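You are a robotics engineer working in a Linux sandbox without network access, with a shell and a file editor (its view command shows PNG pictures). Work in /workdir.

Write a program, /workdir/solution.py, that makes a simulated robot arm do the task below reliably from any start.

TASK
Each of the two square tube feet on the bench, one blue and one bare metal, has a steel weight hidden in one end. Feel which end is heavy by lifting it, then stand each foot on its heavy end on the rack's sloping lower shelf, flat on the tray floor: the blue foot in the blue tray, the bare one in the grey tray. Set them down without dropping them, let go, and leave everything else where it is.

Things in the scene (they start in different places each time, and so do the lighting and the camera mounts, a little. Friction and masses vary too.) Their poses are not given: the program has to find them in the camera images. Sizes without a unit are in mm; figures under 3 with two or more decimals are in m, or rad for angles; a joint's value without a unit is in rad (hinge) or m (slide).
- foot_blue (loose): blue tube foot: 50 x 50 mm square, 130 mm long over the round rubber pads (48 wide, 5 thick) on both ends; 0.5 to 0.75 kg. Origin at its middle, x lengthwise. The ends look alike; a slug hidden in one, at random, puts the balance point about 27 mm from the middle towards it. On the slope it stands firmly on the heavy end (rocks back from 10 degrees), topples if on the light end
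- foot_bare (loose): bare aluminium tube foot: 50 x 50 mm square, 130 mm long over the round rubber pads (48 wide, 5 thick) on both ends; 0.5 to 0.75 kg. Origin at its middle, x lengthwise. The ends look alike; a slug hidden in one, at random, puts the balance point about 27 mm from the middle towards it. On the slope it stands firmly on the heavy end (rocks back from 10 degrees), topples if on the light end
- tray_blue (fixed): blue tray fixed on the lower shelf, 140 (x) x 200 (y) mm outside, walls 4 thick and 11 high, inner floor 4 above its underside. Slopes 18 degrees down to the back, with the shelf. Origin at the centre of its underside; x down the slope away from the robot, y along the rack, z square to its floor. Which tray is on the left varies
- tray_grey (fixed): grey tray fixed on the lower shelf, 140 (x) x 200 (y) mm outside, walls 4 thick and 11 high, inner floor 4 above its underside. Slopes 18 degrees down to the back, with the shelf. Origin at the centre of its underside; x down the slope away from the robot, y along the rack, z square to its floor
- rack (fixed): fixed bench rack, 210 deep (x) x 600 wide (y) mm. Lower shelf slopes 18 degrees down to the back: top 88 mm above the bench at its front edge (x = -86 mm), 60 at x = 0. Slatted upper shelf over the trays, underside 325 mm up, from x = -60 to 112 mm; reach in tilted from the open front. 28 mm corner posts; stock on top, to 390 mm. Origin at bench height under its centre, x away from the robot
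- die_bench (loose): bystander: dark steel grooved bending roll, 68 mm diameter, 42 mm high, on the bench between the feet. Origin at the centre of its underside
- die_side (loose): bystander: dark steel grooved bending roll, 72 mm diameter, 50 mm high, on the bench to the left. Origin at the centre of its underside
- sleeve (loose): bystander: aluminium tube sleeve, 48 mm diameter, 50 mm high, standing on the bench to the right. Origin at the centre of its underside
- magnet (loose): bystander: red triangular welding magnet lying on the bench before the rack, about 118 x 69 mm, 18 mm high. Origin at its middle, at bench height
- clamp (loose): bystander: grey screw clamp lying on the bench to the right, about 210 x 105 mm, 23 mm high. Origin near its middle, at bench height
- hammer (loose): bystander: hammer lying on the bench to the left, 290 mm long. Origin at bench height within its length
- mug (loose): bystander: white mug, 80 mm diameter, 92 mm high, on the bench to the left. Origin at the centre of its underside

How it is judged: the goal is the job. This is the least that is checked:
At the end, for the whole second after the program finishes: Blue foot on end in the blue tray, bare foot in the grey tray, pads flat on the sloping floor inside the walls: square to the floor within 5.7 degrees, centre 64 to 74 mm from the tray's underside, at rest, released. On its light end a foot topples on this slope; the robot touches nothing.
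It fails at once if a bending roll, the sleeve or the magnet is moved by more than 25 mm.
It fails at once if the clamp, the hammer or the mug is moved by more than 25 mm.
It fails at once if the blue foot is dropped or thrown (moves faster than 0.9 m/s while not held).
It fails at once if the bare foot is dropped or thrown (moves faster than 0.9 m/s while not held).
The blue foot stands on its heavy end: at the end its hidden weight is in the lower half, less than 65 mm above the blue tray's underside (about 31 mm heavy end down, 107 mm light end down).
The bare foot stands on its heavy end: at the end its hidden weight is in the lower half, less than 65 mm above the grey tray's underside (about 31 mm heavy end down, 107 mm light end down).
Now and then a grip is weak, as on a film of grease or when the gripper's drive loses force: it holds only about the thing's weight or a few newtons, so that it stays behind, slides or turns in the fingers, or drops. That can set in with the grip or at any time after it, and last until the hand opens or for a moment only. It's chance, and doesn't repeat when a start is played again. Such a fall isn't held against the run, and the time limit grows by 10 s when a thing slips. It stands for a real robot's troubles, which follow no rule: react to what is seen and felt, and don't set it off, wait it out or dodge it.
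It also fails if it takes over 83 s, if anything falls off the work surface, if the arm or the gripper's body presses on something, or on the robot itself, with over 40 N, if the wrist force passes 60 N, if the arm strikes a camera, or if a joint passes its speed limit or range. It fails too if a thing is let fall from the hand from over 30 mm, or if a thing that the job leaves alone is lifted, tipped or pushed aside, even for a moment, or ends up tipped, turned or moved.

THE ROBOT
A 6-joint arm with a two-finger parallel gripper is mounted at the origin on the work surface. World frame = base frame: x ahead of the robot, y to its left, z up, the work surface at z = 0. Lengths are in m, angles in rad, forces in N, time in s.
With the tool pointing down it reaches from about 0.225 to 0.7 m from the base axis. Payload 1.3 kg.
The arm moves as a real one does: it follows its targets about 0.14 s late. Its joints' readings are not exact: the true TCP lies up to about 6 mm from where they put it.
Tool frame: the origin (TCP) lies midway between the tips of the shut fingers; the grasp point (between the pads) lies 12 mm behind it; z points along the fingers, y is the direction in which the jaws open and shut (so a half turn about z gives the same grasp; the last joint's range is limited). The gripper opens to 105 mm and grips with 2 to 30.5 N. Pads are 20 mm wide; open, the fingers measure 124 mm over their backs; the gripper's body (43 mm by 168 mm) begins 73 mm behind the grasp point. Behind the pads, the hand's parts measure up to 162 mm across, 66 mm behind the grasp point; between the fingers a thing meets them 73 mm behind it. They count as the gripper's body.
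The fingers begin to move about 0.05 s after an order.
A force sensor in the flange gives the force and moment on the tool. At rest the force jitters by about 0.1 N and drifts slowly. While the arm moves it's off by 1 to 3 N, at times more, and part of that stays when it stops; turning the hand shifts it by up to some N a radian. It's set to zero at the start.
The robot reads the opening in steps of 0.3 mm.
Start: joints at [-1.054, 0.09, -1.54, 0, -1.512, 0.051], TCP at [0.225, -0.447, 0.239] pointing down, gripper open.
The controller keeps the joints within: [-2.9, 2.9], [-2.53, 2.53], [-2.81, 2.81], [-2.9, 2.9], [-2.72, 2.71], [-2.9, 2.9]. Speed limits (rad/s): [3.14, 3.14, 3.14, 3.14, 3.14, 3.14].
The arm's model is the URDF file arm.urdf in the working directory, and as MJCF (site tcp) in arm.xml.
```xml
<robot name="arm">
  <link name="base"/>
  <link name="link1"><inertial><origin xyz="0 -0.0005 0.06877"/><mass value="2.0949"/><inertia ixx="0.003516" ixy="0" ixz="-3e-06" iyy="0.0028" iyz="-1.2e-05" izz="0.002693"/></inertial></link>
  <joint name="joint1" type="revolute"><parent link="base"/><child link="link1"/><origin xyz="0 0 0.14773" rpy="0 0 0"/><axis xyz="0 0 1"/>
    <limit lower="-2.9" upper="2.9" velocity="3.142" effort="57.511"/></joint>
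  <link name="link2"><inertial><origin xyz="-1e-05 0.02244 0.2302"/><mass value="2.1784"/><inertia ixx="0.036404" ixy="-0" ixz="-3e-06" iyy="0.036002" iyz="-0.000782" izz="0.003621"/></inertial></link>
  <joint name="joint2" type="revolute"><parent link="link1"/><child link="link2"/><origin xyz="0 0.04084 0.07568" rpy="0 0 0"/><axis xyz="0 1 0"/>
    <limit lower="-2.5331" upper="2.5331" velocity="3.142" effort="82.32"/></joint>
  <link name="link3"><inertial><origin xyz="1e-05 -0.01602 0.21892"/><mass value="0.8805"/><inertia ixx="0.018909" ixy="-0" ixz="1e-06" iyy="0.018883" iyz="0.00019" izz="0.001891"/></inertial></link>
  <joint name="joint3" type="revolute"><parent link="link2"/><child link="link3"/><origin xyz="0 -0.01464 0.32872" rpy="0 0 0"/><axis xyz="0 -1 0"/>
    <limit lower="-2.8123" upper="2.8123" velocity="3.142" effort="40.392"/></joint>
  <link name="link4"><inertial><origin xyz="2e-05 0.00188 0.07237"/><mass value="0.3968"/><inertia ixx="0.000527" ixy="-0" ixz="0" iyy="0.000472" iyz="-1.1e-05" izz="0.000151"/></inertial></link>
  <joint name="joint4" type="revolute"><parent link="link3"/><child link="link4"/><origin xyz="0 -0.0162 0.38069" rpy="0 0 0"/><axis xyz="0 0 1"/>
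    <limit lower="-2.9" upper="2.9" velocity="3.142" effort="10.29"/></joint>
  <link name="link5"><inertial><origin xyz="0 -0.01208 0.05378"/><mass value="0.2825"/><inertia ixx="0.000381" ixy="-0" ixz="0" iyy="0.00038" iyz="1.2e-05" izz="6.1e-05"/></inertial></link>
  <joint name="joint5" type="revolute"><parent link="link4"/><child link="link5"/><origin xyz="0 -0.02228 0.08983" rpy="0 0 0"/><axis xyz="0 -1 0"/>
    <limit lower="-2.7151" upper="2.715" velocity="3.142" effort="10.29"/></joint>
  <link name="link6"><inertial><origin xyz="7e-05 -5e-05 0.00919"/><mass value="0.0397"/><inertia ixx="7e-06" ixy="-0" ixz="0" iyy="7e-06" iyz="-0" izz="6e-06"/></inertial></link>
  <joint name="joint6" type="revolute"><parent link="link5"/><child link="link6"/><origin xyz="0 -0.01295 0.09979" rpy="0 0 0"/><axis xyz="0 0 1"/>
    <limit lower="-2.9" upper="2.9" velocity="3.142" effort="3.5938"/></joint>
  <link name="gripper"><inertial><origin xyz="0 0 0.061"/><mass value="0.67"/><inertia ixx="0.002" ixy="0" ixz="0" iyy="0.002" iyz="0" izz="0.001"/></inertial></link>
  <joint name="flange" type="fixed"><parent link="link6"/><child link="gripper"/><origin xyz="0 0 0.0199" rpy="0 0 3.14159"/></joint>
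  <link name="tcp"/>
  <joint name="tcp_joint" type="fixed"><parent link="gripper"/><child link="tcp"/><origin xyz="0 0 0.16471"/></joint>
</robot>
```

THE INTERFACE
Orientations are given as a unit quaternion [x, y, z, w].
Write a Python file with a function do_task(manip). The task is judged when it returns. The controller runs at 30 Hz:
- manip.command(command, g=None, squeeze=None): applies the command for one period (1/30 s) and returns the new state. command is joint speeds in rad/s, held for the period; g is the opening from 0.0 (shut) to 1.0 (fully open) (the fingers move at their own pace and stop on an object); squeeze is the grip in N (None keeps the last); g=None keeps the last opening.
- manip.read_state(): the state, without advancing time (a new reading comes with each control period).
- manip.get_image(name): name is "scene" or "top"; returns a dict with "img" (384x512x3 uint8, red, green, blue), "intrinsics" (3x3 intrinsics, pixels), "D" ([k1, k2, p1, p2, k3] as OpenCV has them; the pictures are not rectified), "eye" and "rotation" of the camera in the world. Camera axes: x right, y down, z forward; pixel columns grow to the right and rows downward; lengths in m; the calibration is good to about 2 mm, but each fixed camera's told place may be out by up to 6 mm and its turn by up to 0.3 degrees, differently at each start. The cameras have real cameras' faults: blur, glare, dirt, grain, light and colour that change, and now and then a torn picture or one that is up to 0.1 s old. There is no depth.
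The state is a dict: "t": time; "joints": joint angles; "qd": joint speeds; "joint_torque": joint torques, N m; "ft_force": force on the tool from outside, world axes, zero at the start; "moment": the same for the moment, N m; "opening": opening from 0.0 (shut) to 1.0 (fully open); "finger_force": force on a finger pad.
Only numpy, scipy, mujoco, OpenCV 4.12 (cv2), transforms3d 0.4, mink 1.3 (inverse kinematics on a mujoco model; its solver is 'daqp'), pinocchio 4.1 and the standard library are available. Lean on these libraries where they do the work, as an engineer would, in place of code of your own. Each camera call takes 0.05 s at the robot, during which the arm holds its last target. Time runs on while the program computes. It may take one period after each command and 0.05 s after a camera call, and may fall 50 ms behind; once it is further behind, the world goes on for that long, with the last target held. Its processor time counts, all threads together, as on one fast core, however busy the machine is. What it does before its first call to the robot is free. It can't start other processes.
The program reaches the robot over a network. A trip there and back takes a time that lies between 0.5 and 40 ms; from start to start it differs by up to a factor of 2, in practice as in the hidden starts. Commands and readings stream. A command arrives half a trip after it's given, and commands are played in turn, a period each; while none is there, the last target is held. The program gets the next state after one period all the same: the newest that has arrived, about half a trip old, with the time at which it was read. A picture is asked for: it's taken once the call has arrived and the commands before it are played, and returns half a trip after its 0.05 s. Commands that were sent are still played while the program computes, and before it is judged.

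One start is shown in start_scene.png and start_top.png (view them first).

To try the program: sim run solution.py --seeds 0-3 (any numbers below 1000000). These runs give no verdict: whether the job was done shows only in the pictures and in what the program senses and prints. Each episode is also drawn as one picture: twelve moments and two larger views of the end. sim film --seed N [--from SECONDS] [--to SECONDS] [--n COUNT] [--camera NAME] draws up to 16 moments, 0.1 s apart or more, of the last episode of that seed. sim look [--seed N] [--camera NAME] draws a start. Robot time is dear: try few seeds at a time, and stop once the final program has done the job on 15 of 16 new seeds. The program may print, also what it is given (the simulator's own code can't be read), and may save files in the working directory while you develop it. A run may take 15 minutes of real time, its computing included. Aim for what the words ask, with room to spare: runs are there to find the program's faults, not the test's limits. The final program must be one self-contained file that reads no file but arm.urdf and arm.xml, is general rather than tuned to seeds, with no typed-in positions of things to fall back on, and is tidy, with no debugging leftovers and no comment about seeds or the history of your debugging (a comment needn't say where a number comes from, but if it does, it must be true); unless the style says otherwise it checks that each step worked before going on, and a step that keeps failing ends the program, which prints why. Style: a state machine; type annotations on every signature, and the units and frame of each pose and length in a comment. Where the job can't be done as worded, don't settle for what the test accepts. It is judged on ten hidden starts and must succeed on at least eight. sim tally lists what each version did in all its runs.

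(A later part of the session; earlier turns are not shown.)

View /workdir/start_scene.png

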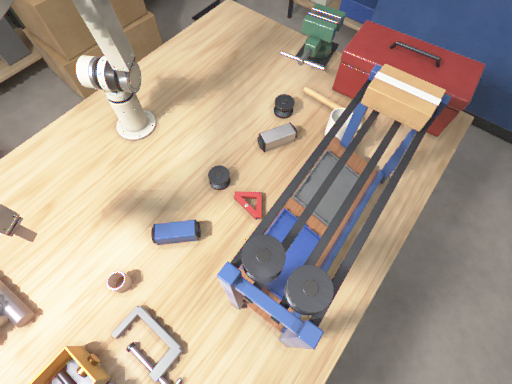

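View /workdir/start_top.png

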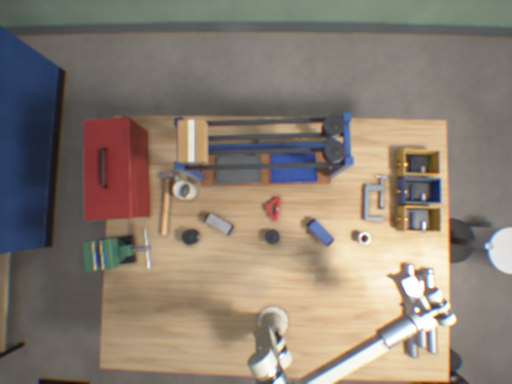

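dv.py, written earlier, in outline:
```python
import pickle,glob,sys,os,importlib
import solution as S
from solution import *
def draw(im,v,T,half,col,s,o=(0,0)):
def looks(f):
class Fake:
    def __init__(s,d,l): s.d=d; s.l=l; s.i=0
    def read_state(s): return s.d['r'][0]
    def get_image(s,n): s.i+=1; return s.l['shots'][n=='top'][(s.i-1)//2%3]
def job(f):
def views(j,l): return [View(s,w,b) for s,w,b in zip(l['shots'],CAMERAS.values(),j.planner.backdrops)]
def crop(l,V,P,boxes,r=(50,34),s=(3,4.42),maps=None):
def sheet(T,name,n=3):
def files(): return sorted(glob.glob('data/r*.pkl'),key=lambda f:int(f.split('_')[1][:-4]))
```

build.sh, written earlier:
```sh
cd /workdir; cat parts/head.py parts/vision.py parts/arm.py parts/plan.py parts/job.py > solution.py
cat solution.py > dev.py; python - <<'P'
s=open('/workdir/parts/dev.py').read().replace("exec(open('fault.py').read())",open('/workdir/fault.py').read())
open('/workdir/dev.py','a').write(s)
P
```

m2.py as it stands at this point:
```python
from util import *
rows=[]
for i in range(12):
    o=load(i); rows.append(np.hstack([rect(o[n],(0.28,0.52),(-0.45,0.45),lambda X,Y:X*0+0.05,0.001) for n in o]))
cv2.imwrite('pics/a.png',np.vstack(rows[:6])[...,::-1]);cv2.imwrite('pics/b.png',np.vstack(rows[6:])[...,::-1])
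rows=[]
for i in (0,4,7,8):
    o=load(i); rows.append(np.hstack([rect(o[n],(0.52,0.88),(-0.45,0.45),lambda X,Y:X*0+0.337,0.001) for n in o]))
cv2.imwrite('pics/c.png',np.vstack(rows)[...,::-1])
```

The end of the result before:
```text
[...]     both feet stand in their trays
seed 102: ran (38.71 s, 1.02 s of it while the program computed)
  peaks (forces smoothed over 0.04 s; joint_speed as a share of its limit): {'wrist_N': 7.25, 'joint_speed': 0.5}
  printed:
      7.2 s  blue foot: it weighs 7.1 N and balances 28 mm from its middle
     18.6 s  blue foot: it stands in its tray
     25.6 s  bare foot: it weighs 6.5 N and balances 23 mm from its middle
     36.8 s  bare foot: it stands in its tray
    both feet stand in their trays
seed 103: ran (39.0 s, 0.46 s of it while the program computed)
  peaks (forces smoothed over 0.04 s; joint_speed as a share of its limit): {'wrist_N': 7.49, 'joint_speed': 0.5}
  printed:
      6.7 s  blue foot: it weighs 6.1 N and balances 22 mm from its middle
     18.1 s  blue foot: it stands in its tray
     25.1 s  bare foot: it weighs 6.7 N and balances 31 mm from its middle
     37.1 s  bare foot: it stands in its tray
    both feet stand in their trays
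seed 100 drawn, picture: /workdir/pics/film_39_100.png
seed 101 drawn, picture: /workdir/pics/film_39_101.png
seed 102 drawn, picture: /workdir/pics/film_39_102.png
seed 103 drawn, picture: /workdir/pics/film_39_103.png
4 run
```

```bash
cd /workdir; sim run solution.py --seeds 104-109 | grep -v drawn
cat > ends.py <<'E'
import cv2,glob,sys,numpy as np
T=[]
for s in range(int(sys.argv[1]),int(sys.argv[2])+1):
    f=max(glob.glob(f'pics/film_*_{s}.png'),key=lambda f:int(f.split('_')[1])); im=cv2.imread(f)
    a=im[745:1115,720:1100]; b=cv2.resize(im[785:965,165:450],(380,240),interpolation=cv2.INTER_CUBIC)
    t=np.vstack([a,b]).copy(); cv2.putText(t,str(s),(5,22),0,.8,(0,255,255),2); T.append(t)
while len(T)%5: T.append(T[0]*0)
cv2.imwrite('pics/a.png',np.vstack([np.hstack(T[i:i+5]) for i in range(0,len(T),5)]))
E
python ends.py 100 109
```

View /workdir/pics/a.png

```text
seed 104: ran (38.17 s, 0.55 s of it while the program computed)
  peaks (forces smoothed over 0.04 s; joint_speed as a share of its limit): {'wrist_N': 7.59, 'joint_speed': 0.5}
  printed:
      6.8 s  bare foot: it weighs 7.0 N and balances 26 mm from its middle
     18.0 s  bare foot: it stands in its tray
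     25.0 s  blue foot: it weighs 6.5 N and balances 27 mm from its middle
     36.2 s  blue foot: it stands in its tray
    both feet stand in their trays
seed 105: ran (40.76 s, 1.01 s of it while the program computed)
  peaks (forces smoothed over 0.04 s; joint_speed as a share of its limit): {'wrist_N': 7.74, 'joint_speed': 0.5}
  printed:
      7.3 s  blue foot: it weighs 6.1 N and balances 31 mm from its middle
     18.9 s  blue foot: it stands in its tray
     25.9 s  bare foot: it weighs 6.2 N and balances 30 mm from its middle
     38.8 s  bare foot: it stands in its tray
    both feet stand in their trays
seed 106: ran (39.68 s, 0.57 s of it while the program computed)
  peaks (forces smoothed over 0.04 s; joint_speed as a share of its limit): {'wrist_N': 7.46, 'joint_speed': 0.51}
  printed:
      7.0 s  blue foot: it weighs 6.1 N and balances 28 mm from its middle
     18.9 s  blue foot: it stands in its tray
     26.0 s  bare foot: it weighs 6.7 N and balances 24 mm from its middle
     37.7 s  bare foot: it stands in its tray
    both feet stand in their trays
seed 107: ran (39.93 s, 1.02 s of it while the program computed)
  peaks (forces smoothed over 0.04 s; joint_speed as a share of its limit): {'wrist_N': 7.85, 'joint_speed': 0.51}
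  printed:
      7.1 s  bare foot: it weighs 7.2 N and balances 19 mm from its middle
     18.8 s  bare foot: it stands in its tray
     25.8 s  blue foot: it weighs 7.5 N and balances 30 mm from its middle
     38.0 s  blue foot: it stands in its tray
    both feet stand in their trays
seed 108: ran (38.83 s, 0.17 s of it while the program computed)
  peaks (forces smoothed over 0.04 s; joint_speed as a share of its limit): {'wrist_N': 8.18, 'joint_speed': 0.5}
  printed:
      6.6 s  bare foot: it weighs 6.8 N and balances 27 mm from its middle
     18.4 s  bare foot: it stands in its tray
     25.3 s  blue foot: it weighs 6.3 N and balances 24 mm from its middle
     36.9 s  blue foot: it stands in its tray
    both feet stand in their trays
seed 109: ran (38.63 s, 0.47 s of it while the program computed)
  peaks (forces smoothed over 0.04 s; joint_speed as a share of its limit): {'wrist_N': 7.36, 'joint_speed': 0.51}
  printed:
      6.7 s  bare foot: it weighs 7.2 N and balances 28 mm from its middle
     18.4 s  bare foot: it stands in its tray
     25.4 s  blue foot: it weighs 6.1 N and balances 25 mm from its middle
     36.7 s  blue foot: it stands in its tray
    both feet stand in their trays
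6 run
```

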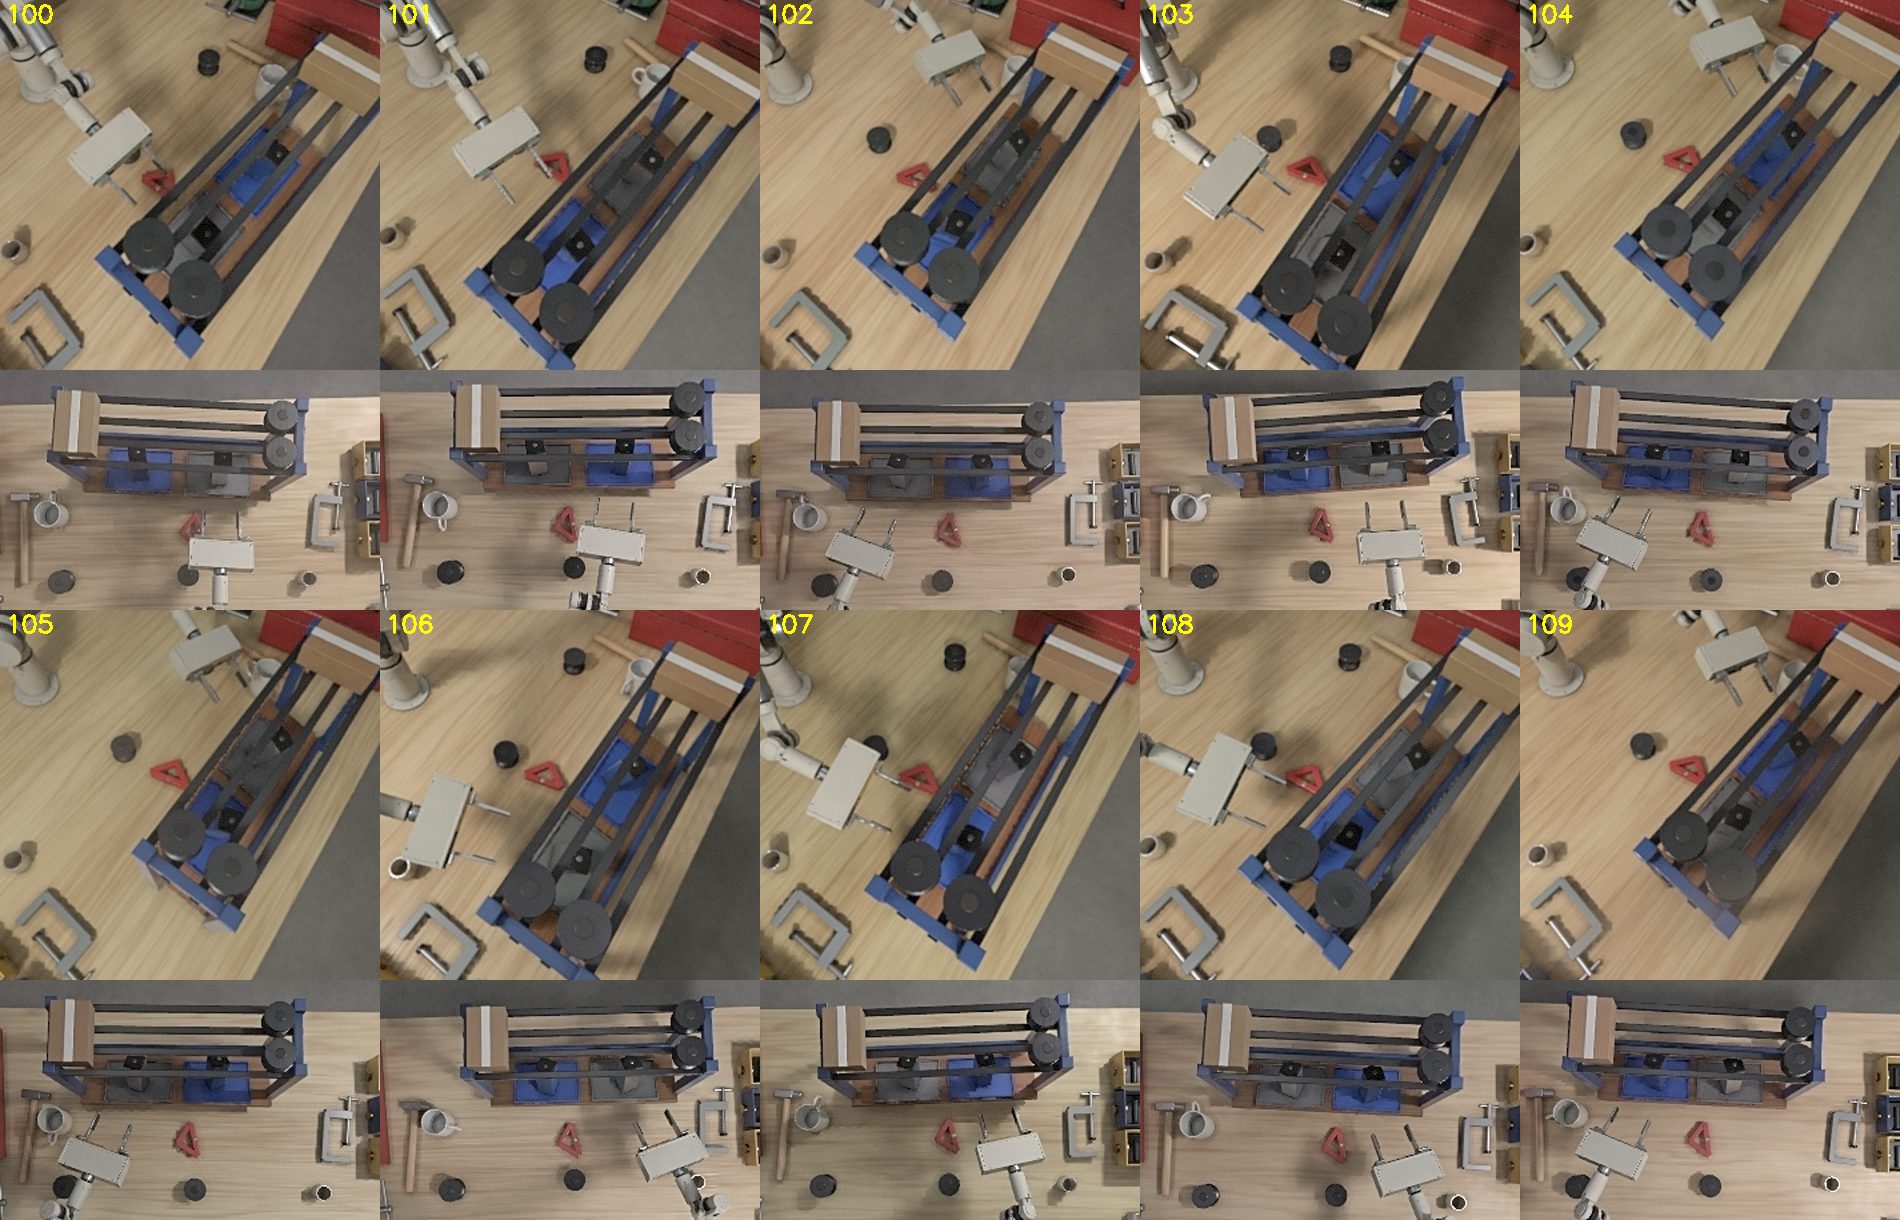

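```bash
cd /workdir; md5sum solution.py; cat > fault.py <<'E'
FAULT={'87140294':[('weigh',1,1.7,99,4.)],'63754000':[('carry',1,0.6,0.12,4.),('insert',2,1.5,99,3.)]}
E
sh build.sh; md5sum solution.py; sim run dev.py --seeds 12-13 | grep -v -e "fit s" -e top_seen -e drawn
```

```text
148c071d64aeaa430807ea8dfd8c4497  solution.py
148c071d64aeaa430807ea8dfd8c4497  solution.py
seed 12: ran (52.84 s, 0.82 s of it while the program computed)
  peaks (forces smoothed over 0.04 s; joint_speed as a share of its limit): {'wrist_N': 9.91, 'joint_speed': 0.56}
  printed:
    tag 87140294
      7.0 s  bare foot: it weighs 7.3 N and balances 26 mm from its middle
       INJECT ('weigh', 1, 1.7, 99, 4.0) 7.51
      7.6 s  bare foot: it slipped while being lifted
          settle h -109.0 travel 0.028 push [4.  3.6 3.3 3.  2.9 4.  3.6 4.  3.4 4.1 3.7 7.4 7.9] ff [2. 2. 2. 2. 2. 2. 2. 2.]
           near 0.68
     14.2 s  bare foot: found it again
          in_hand [ 0.016  0.005 -0.002] 5.8 0.52
           near 0.51
          settle h 1.5 travel 0.026 push [-1.3  3.1  5.4  2.6  3.5  3.1  3.5  3.3  2.9  3.3  2.9  3.2] ff [29. 12.  2.  2.  2.  2.  2.  2.]
          fit verify [0.706 0.152 0.134] [-0.31  0.02 -0.95] 0.32
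     33.4 s  bare foot: it stands in its tray
     39.8 s  blue foot: it weighs 6.3 N and balances 17 mm from its middle
          in_hand [ 0.025  0.    -0.006] 1.0 0.55
           near 0.53
          settle h 8.0 travel 0.013 push [-0.3  4.3  6.2  3.4  4.   4.3  3.9  3.6] ff [30.  9.  2.  2.  2.]
          fit verify [ 0.692 -0.068  0.135] [-0.31  0.02 -0.95] 0.44
          fit verify [0.705 0.153 0.134] [-0.31  0.02 -0.95] 0.32
     50.9 s  blue foot: it stands in its tray
    DONE
    survey@0.0 choose@0.0 grasp@0.0 weigh@5.8 lay_down@7.6 search@11.0 choose@14.2 grasp@14.2 weigh@19.2 carry@21.7 inspect@24.6 insert@25.6 set_down@27.6 verify@33.2 choose@33.4 grasp@33.4 weigh@38.5 carry@41.0 inspect@43.1 insert@44.1 set_down@46.1 verify@50.7 choose@50.9
seed 13: ran (61.83 s, 0.84 s of it while the program computed)
  peaks (forces smoothed over 0.04 s; joint_speed as a share of its limit): {'wrist_N': 28.53, 'joint_speed': 0.56}
  printed:
    tag 63754000
      6.8 s  bare foot: it weighs 6.1 N and balances 24 mm from its middle
       INJECT ('carry', 1, 0.6, 0.12, 4.0) 8.66
          in_hand [0.001 0.    0.011] -56.3 0.59
           near 0.3
     11.5 s  bare foot: it has turned 56 degrees in the hand
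          settle h -138.0 travel 0.028 push [4.4 3.7 4.2 3.8 4.2 4.2 4.2 3.8 3.7 3.9 3.8 3.9 3.9] ff [2. 2. 2. 2. 2. 2. 2. 2.]
           near 0.67
     23.2 s  bare foot: found it again
          in_hand [ 0.016  0.006 -0.001] 0.4 0.55
           near 0.55
          settle h 3.8 travel 0.028 push [0.2 3.3 3.8 3.  2.7 2.6 2.8 3.  2.7 3.2 2.8 3.1 2.3] ff [30.  7.  2.  2.  2.  2.  2.  2.]
          fit verify [0.708 0.156 0.135] [-0.31  0.01 -0.95] 0.54
     41.7 s  bare foot: it stands in its tray
     48.1 s  blue foot: it weighs 6.7 N and balances 25 mm from its middle
          in_hand [ 0.017 -0.004  0.001] 0.4 0.51
           near 0.51
       INJECT ('insert', 2, 1.5, 99, 3.0) 53.88
     54.5 s  blue foot: it has slid down onto the tray floor
          settle h 44.8 travel 0.046 push [-2.8 -3.9 -3.4 -3.1 -1.4  4.1  4.6  3.   2.4  3.4  3.   2.6  2.7  2.3
      2.2  2.   3.9  3.9  3.9] ff [3. 3. 3. 3. 3. 2. 2. 2. 2. 2. 2. 2.]
          fit verify [ 0.727 -0.07   0.126] [-0.31  0.01 -0.95] 0.48
          fit verify [0.709 0.155 0.135] [-0.31  0.01 -0.95] 0.53
     59.9 s  blue foot: it stands in its tray
    DONE
    survey@0.0 choose@0.0 grasp@0.0 weigh@5.6 carry@8.0 inspect@10.6 put_back@11.5 lay_down@13.3 search@19.4 choose@23.2 grasp@23.2 weigh@28.6 carry@31.1 inspect@32.8 insert@33.8 set_down@35.8 verify@41.5 choose@41.7 grasp@41.7 weigh@46.8 carry@49.3 inspect@51.4 insert@52.4 set_down@54.5 verify@59.7 choose@59.9
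2 run
```

```bash
cd /workdir; sim run solution.py --seeds 110-115 | grep -v drawn; python ends.py 110 115; sim tally solution.py; sim tally | tail -8; md5sum solution.py
python - <<'E'
import ast
t=ast.parse(open('/workdir/solution.py').read())
for n in ast.walk(t):
    if isinstance(n,ast.FunctionDef):
        if n.returns is None or any(a.annotation is None and a.arg!='self' for a in n.args.args+n.args.kwonlyargs+([n.args.vararg] if n.args.vararg else [])): print('unannotated',n.name)
import re,collections
src=open('/workdir/solution.py').read(); c=collections.Counter(re.findall(r'\w+',src))
print('unused',[n.name for n in ast.walk(t) if isinstance(n,(ast.FunctionDef,ast.ClassDef)) and c[n.name]==1],[k for k,v in c.items() if v==1 and k.isupper() and len(k)>3])
print(re.findall(r'(?i)seed|debug|open\(',src))
E
```

View /workdir/pics/a.png

```text
seed 110: ran (51.26 s, 1.02 s of it while the program computed)
  peaks (forces smoothed over 0.04 s; joint_speed as a share of its limit): {'wrist_N': 9.48, 'joint_speed': 0.5}
  printed:
      6.9 s  blue foot: the grip is weak (it carries 2.0 N)
     11.3 s  blue foot: found it again
     18.3 s  blue foot: it weighs 6.7 N and balances 25 mm from its middle
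     30.1 s  blue foot: it stands in its tray
     37.1 s  bare foot: it weighs 7.2 N and balances 30 mm from its middle
     49.3 s  bare foot: it stands in its tray
    both feet stand in their trays
seed 111: ran (38.78 s, 0.77 s of it while the program computed)
  peaks (forces smoothed over 0.04 s; joint_speed as a share of its limit): {'wrist_N': 8.08, 'joint_speed': 0.51}
  printed:
      7.0 s  bare foot: it weighs 6.0 N and balances 24 mm from its middle
     18.1 s  bare foot: it stands in its tray
     25.2 s  blue foot: it weighs 7.1 N and balances 29 mm from its middle
     36.9 s  blue foot: it stands in its tray
    both feet stand in their trays
seed 112: ran (38.88 s, 0.65 s of it while the program computed)
  peaks (forces smoothed over 0.04 s; joint_speed as a share of its limit): {'wrist_N': 9.04, 'joint_speed': 0.51}
  printed:
      7.0 s  bare foot: it weighs 7.1 N and balances 23 mm from its middle
     18.6 s  bare foot: it stands in its tray
     26.0 s  blue foot: it weighs 6.6 N and balances 20 mm from its middle
     37.0 s  blue foot: it stands in its tray
    both feet stand in their trays
seed 113: ran (38.87 s, 0.88 s of it while the program computed)
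  peaks (forces smoothed over 0.04 s; joint_speed as a share of its limit): {'wrist_N': 9.16, 'joint_speed': 0.51}
  printed:
      6.9 s  blue foot: it weighs 6.8 N and balances 26 mm from its middle
     18.3 s  blue foot: it stands in its tray
     25.4 s  bare foot: it weighs 6.6 N and balances 25 mm from its middle
     36.9 s  bare foot: it stands in its tray
    both feet stand in their trays
seed 114: ran (38.43 s, 0.56 s of it while the program computed)
  peaks (forces smoothed over 0.04 s; joint_speed as a share of its limit): {'wrist_N': 7.22, 'joint_speed': 0.5}
  printed:
      6.8 s  bare foot: it weighs 7.1 N and balances 24 mm from its middle
     18.0 s  bare foot: it stands in its tray
     25.1 s  blue foot: it weighs 6.1 N and balances 23 mm from its middle
     36.5 s  blue foot: it stands in its tray
    both feet stand in their trays
seed 115: ran (38.39 s, 0.54 s of it while the program computed)
  peaks (forces smoothed over 0.04 s; joint_speed as a share of its limit): {'wrist_N': 18.82, 'joint_speed': 0.51}
  printed:
      6.8 s  blue foot: it weighs 6.2 N and balances 21 mm from its middle
     17.8 s  blue foot: it stands in its tray
     24.7 s  bare foot: it weighs 6.5 N and balances 34 mm from its middle
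     36.5 s  bare foot: it stands in its tray
    both feet stand in their trays
6 run
version 1, probe.py: 12 runs, on seeds 0-11; peak wrist force 0 N, highest fall 0 mm, largest shift of a thing to be left alone 0 mm
version 2, exp1.py: 1 runs, on seeds 1; peak wrist force 8 N, highest fall 0 mm, largest shift of a thing to be left alone 424 mm
version 3, dev.py: 6 runs, on seeds 12-17; peak wrist force 18 N, highest fall 48 mm, largest shift of a thing to be left alone 540 mm
version 4, dev.py: 2 runs, on seeds 16-17; peak wrist force 8 N, highest fall 1 mm, largest shift of a thing to be left alone 509 mm
version 5, dev.py: 4 runs, on seeds 12-15; peak wrist force 32 N, highest fall 90 mm, largest shift of a thing to be left alone 541 mm
version 6, dev.py: 4 runs, on seeds 12-15; peak wrist force 12 N, highest fall 79 mm, largest shift of a thing to be left alone 574 mm
version 7, dev.py: 3 runs, on seeds 12-14; peak wrist force 13 N, highest fall 3 mm, largest shift of a thing to be left alone 578 mm
version 8, dev.py: 3 runs, on seeds 12-14; peak wrist force 20 N, highest fall 8 mm, largest shift of a thing to be left alone 542 mm
version 9, solution.py as it stands: 16 runs, on seeds 100-115; peak wrist force 19 N, highest fall 4 mm, largest shift of a thing to be left alone 547 mm
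version 10, dev.py: 2 runs, on seeds 12-13; peak wrist force 28 N, highest fall 4 mm, largest shift of a thing to be left alone 536 mm
version 3, dev.py: 6 runs, on seeds 12-17; peak wrist force 18 N, highest fall 48 mm, largest shift of a thing to be left alone 540 mm
version 4, dev.py: 2 runs, on seeds 16-17; peak wrist force 8 N, highest fall 1 mm, largest shift of a thing to be left alone 509 mm
version 5, dev.py: 4 runs, on seeds 12-15; peak wrist force 32 N, highest fall 90 mm, largest shift of a thing to be left alone 541 mm
version 6, dev.py: 4 runs, on seeds 12-15; peak wrist force 12 N, highest fall 79 mm, largest shift of a thing to be left alone 574 mm
version 7, dev.py: 3 runs, on seeds 12-14; peak wrist force 13 N, highest fall 3 mm, largest shift of a thing to be left alone 578 mm
version 8, dev.py: 3 runs, on seeds 12-14; peak wrist force 20 N, highest fall 8 mm, largest shift of a thing to be left alone 542 mm
version 9, solution.py as it stands: 16 runs, on seeds 100-115; peak wrist force 19 N, highest fall 4 mm, largest shift of a thing to be left alone 547 mm
version 10, dev.py: 2 runs, on seeds 12-13; peak wrist force 28 N, highest fall 4 mm, largest shift of a thing to be left alone 536 mm
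148c071d64aeaa430807ea8dfd8c4497  solution.py
unused ['do_task', 'survey', 'weigh', 'inspect', 'insert', 'set_down', 'verify', 'put_back', 'lay_down'] ['CV_32F', 'INTER_LINEAR', 'TM_CCORR']
[]
```

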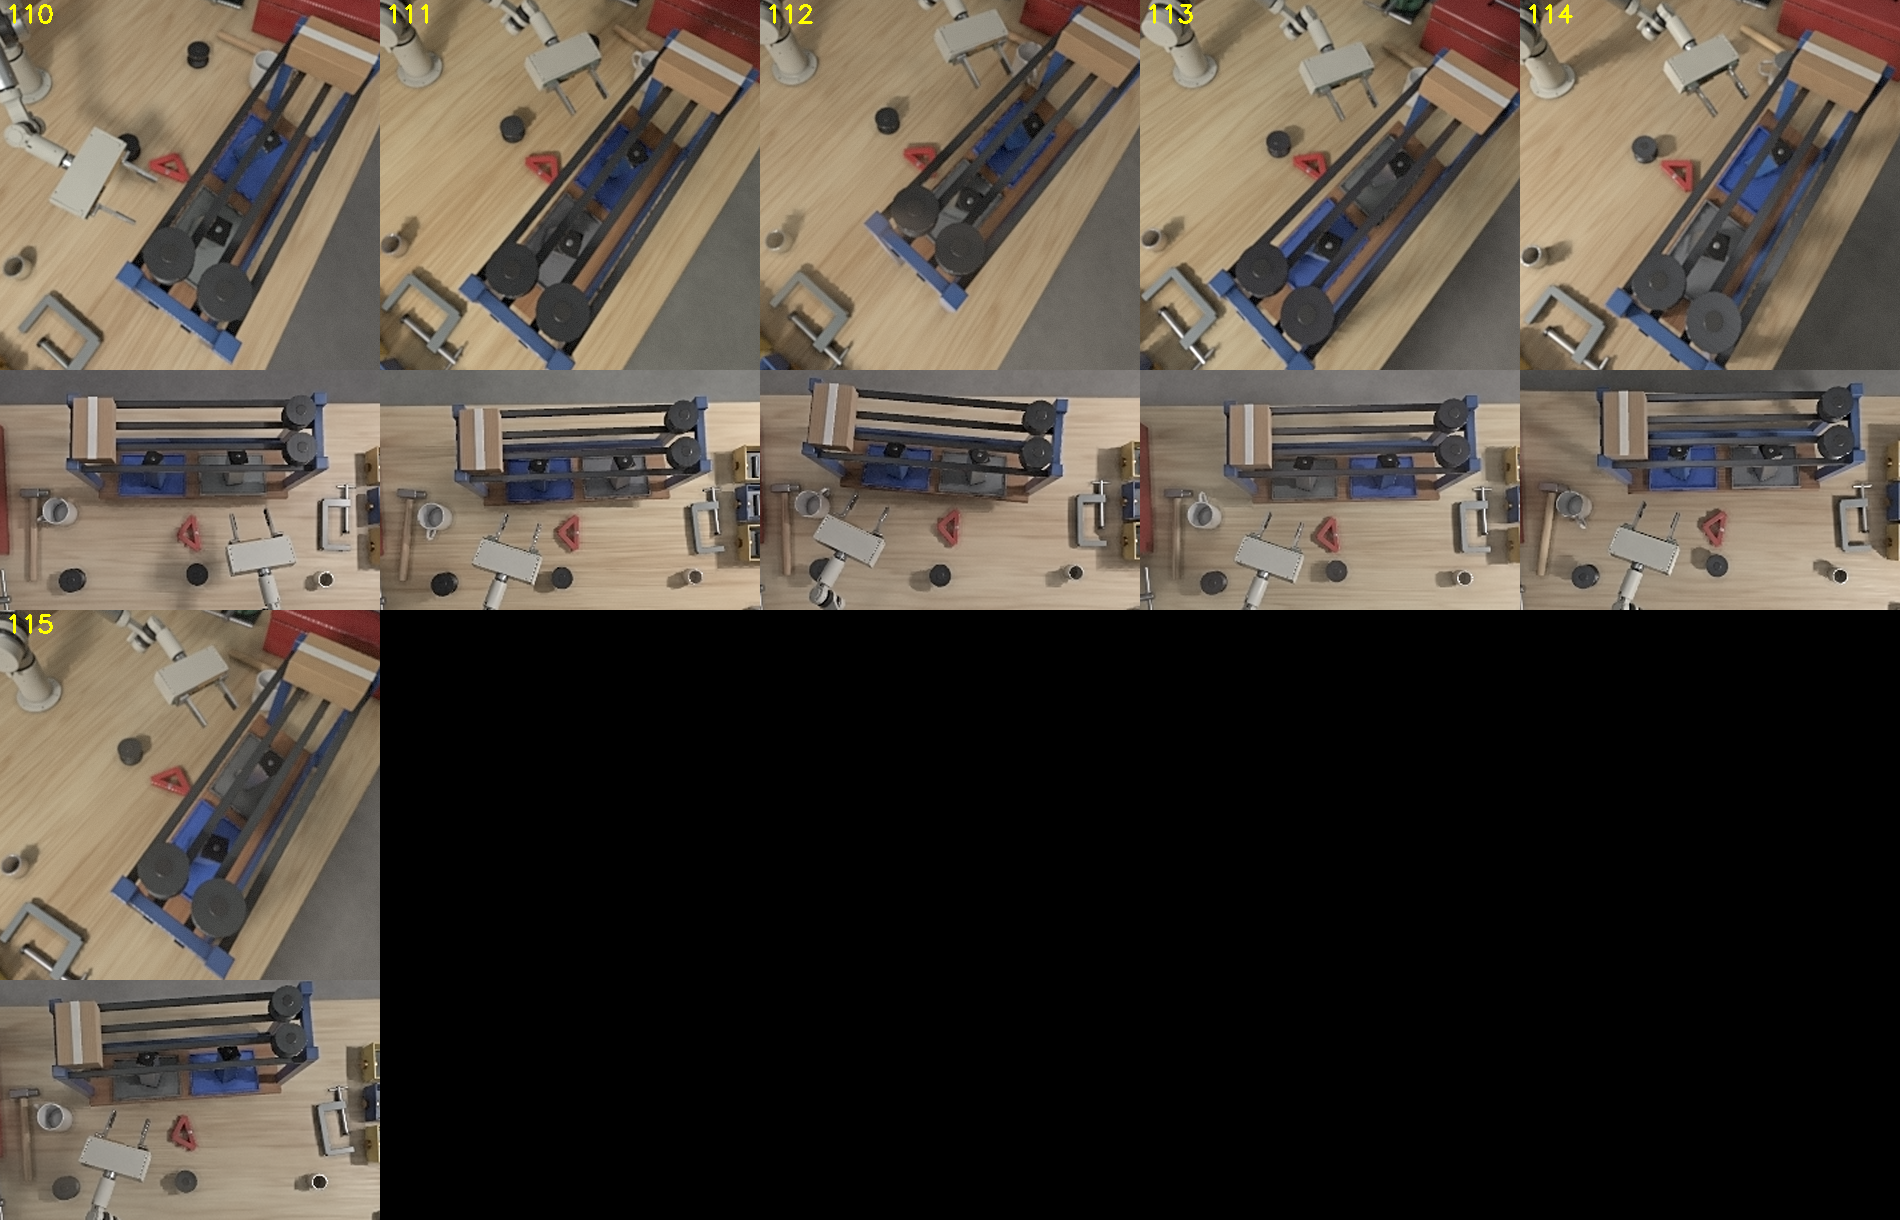

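```bash
cd /workdir; cat > ov.py <<'E'
import cv2,glob,numpy as np
T=[]
for s in range(100,116):
    f=max(glob.glob(f'pics/film_*_{s}.png'),key=lambda f:int(f.split('_')[1])); im=cv2.imread(f,0)
    a,b=im[:225,:300],im[450:675,900:1200]
    t=cv2.resize(np.dstack([b,b,a])[25:225,40:260],None,fx=2.1,fy=2.1,interpolation=cv2.INTER_CUBIC); cv2.putText(t,str(s),(5,410),0,.8,(0,255,255),2); T.append(t)
cv2.imwrite('pics/b.png',np.vstack([np.hstack(T[i:i+4]) for i in range(0,16,4)]))
E
python ov.py; echo > fault.py; sh build.sh; md5sum solution.py; sim run dev.py --seeds 115-115 | grep -v -e "fit " -e top_seen
cat > d11.py <<'E'
from dv import *
d,L=looks(files()[-1]); F=np.array([r['ft_force'] for r in d['r']]); K=Kinematics(); ev=d['ev']+[('end',len(F),0)]
for (n,a,_),(_,b,_) in zip(ev,ev[1:]):
    if b-a>3:
        e=np.linalg.norm(F[a:b]-F[a-1],axis=1); k=a+e.argmax(); r=d['r'][k]
        print(n,'max change %.1f at t=%.1f'%(e.max(),r['t']),F[k]-F[a-1],K.hand(r['joints'])[:3,3],round(r['opening']*105))
E
python d11.py
```

View /workdir/pics/b.png

```text
148c071d64aeaa430807ea8dfd8c4497  solution.py
seed 115: ran (38.68 s, 0.64 s of it while the program computed)
  peaks (forces smoothed over 0.04 s; joint_speed as a share of its limit): {'wrist_N': 18.51, 'joint_speed': 0.51}
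  printed:
    tag 57586015
      6.8 s  blue foot: it weighs 6.2 N and balances 22 mm from its middle
          in_hand [0.018 0.004 0.015] -13.9 0.35
           near 0.35
          settle h 5.8 travel 0.016 push [-0.2  4.4  6.3  3.7  3.7  3.6  4.4  4.   3.7] ff [30.  7.  2.  2.  2.  2.]
     17.9 s  blue foot: it stands in its tray
     24.9 s  bare foot: it weighs 6.7 N and balances 35 mm from its middle
          in_hand [0.019 0.004 0.002] 1.2 0.34
           near 0.34
          settle h 4.9 travel 0.028 push [-1.5  2.5  5.1  3.4  3.2  4.   3.3  3.1  3.3  3.   3.2  3.   3. ] ff [30. 13.  2.  2.  2.  2.  2.  2.]
     36.8 s  bare foot: it stands in its tray
    DONE
    survey@0.0 choose@0.0 grasp@0.0 weigh@5.6 carry@8.0 inspect@9.7 insert@10.7 set_down@12.8 verify@17.7 choose@17.9 grasp@17.9 weigh@23.6 carry@26.1 inspect@28.0 insert@28.9 set_down@31.0 verify@36.6 choose@36.8
seed 115 drawn, picture: /workdir/pics/film_54_115.png
1 run
grasp max change 17.6 at t=5.5 [-6.623  5.197 15.453] [ 0.457 -0.193  0.028] 50
weigh max change 25.6 at t=7.3 [  9.406  -6.872 -22.767] [ 0.458 -0.195  0.06 ] 50
carry max change 5.9 at t=9.6 [-3.942 -0.31  -4.411] [ 0.583 -0.164  0.227] 50
inspect max change 1.0 at t=9.9 [-0.273 -0.917 -0.114] [ 0.587 -0.175  0.225] 50
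insert max change 2.5 at t=12.1 [ 2.217 -1.168 -0.224] [ 0.689 -0.128  0.187] 50
set_down max change 13.7 at t=14.5 [-0.031  1.166 13.664] [ 0.715 -0.112  0.134] 50
verify max change 2.0 at t=17.8 [ 1.17  -0.224 -1.59 ] [ 0.576 -0.175  0.185] 88
grasp max change 18.1 at t=23.5 [-5.106  0.403 17.405] [0.419 0.214 0.028] 50
weigh max change 23.2 at t=25.5 [  9.817   2.893 -20.827] [0.421 0.214 0.073] 50
carry max change 7.6 at t=28.0 [-4.513  5.358 -2.826] [0.571 0.157 0.24 ] 50
inspect max change 1.5 at t=28.0 [-0.368 -0.639  1.253] [0.571 0.159 0.239] 50
insert max change 2.1 at t=30.7 [ 1.803 -0.832  0.68 ] [0.714 0.116 0.182] 50
set_down max change 13.5 at t=32.8 [-0.177  0.379 13.461] [0.706 0.115 0.145] 50
verify max change 1.3 at t=36.6 [0.088 0.594 1.15 ] [0.557 0.161 0.185] 88
```

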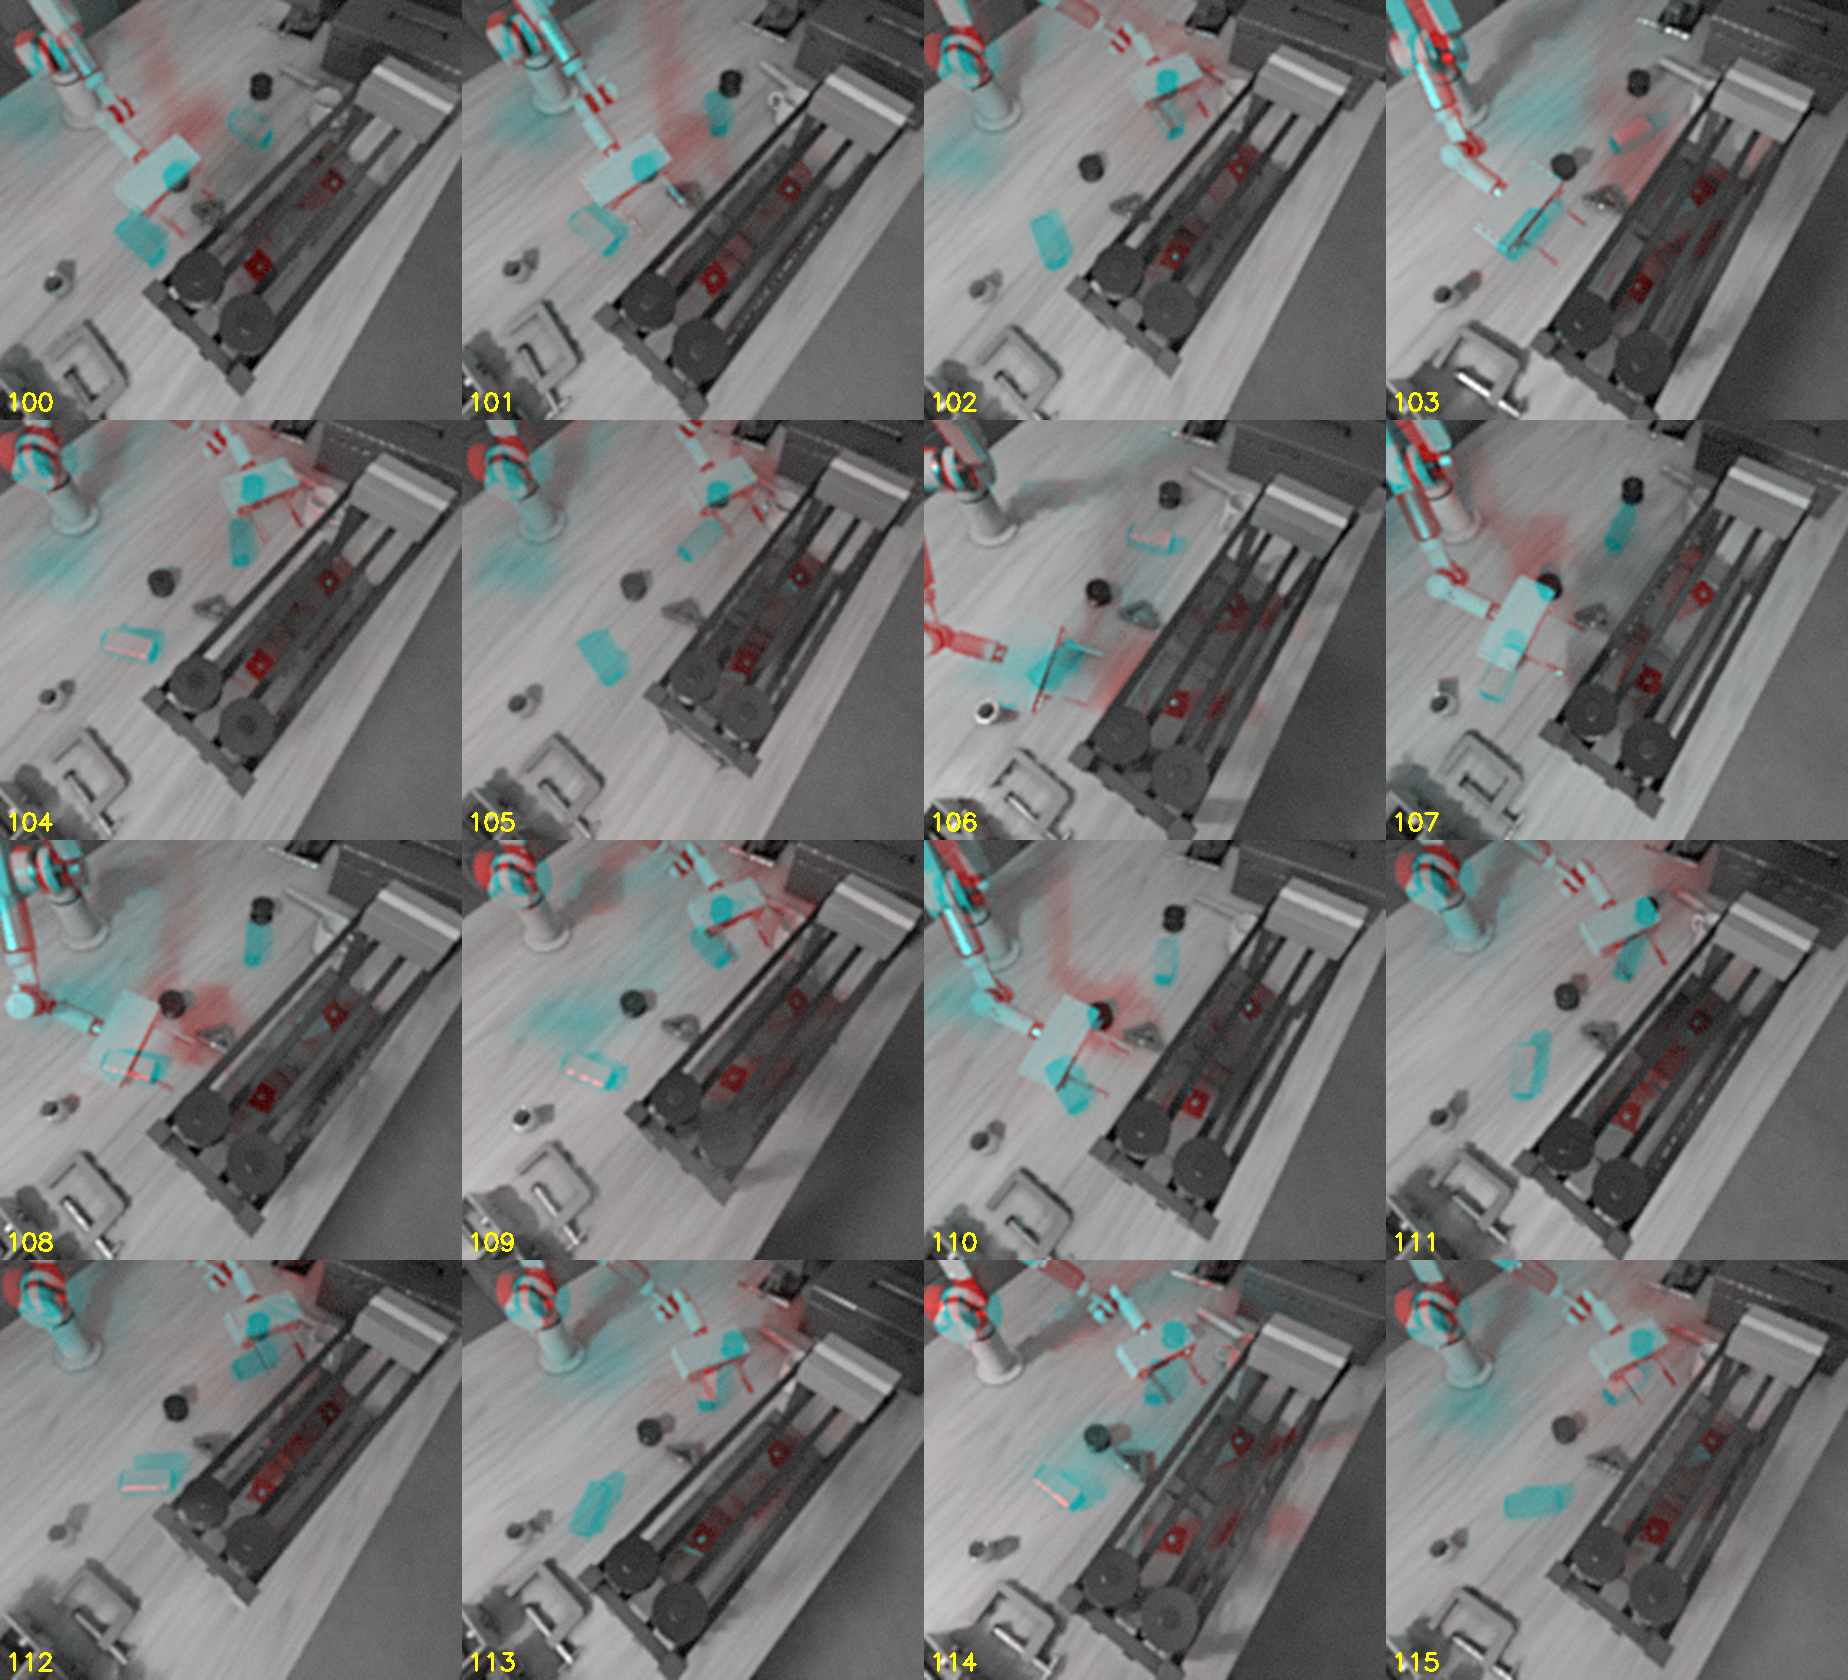

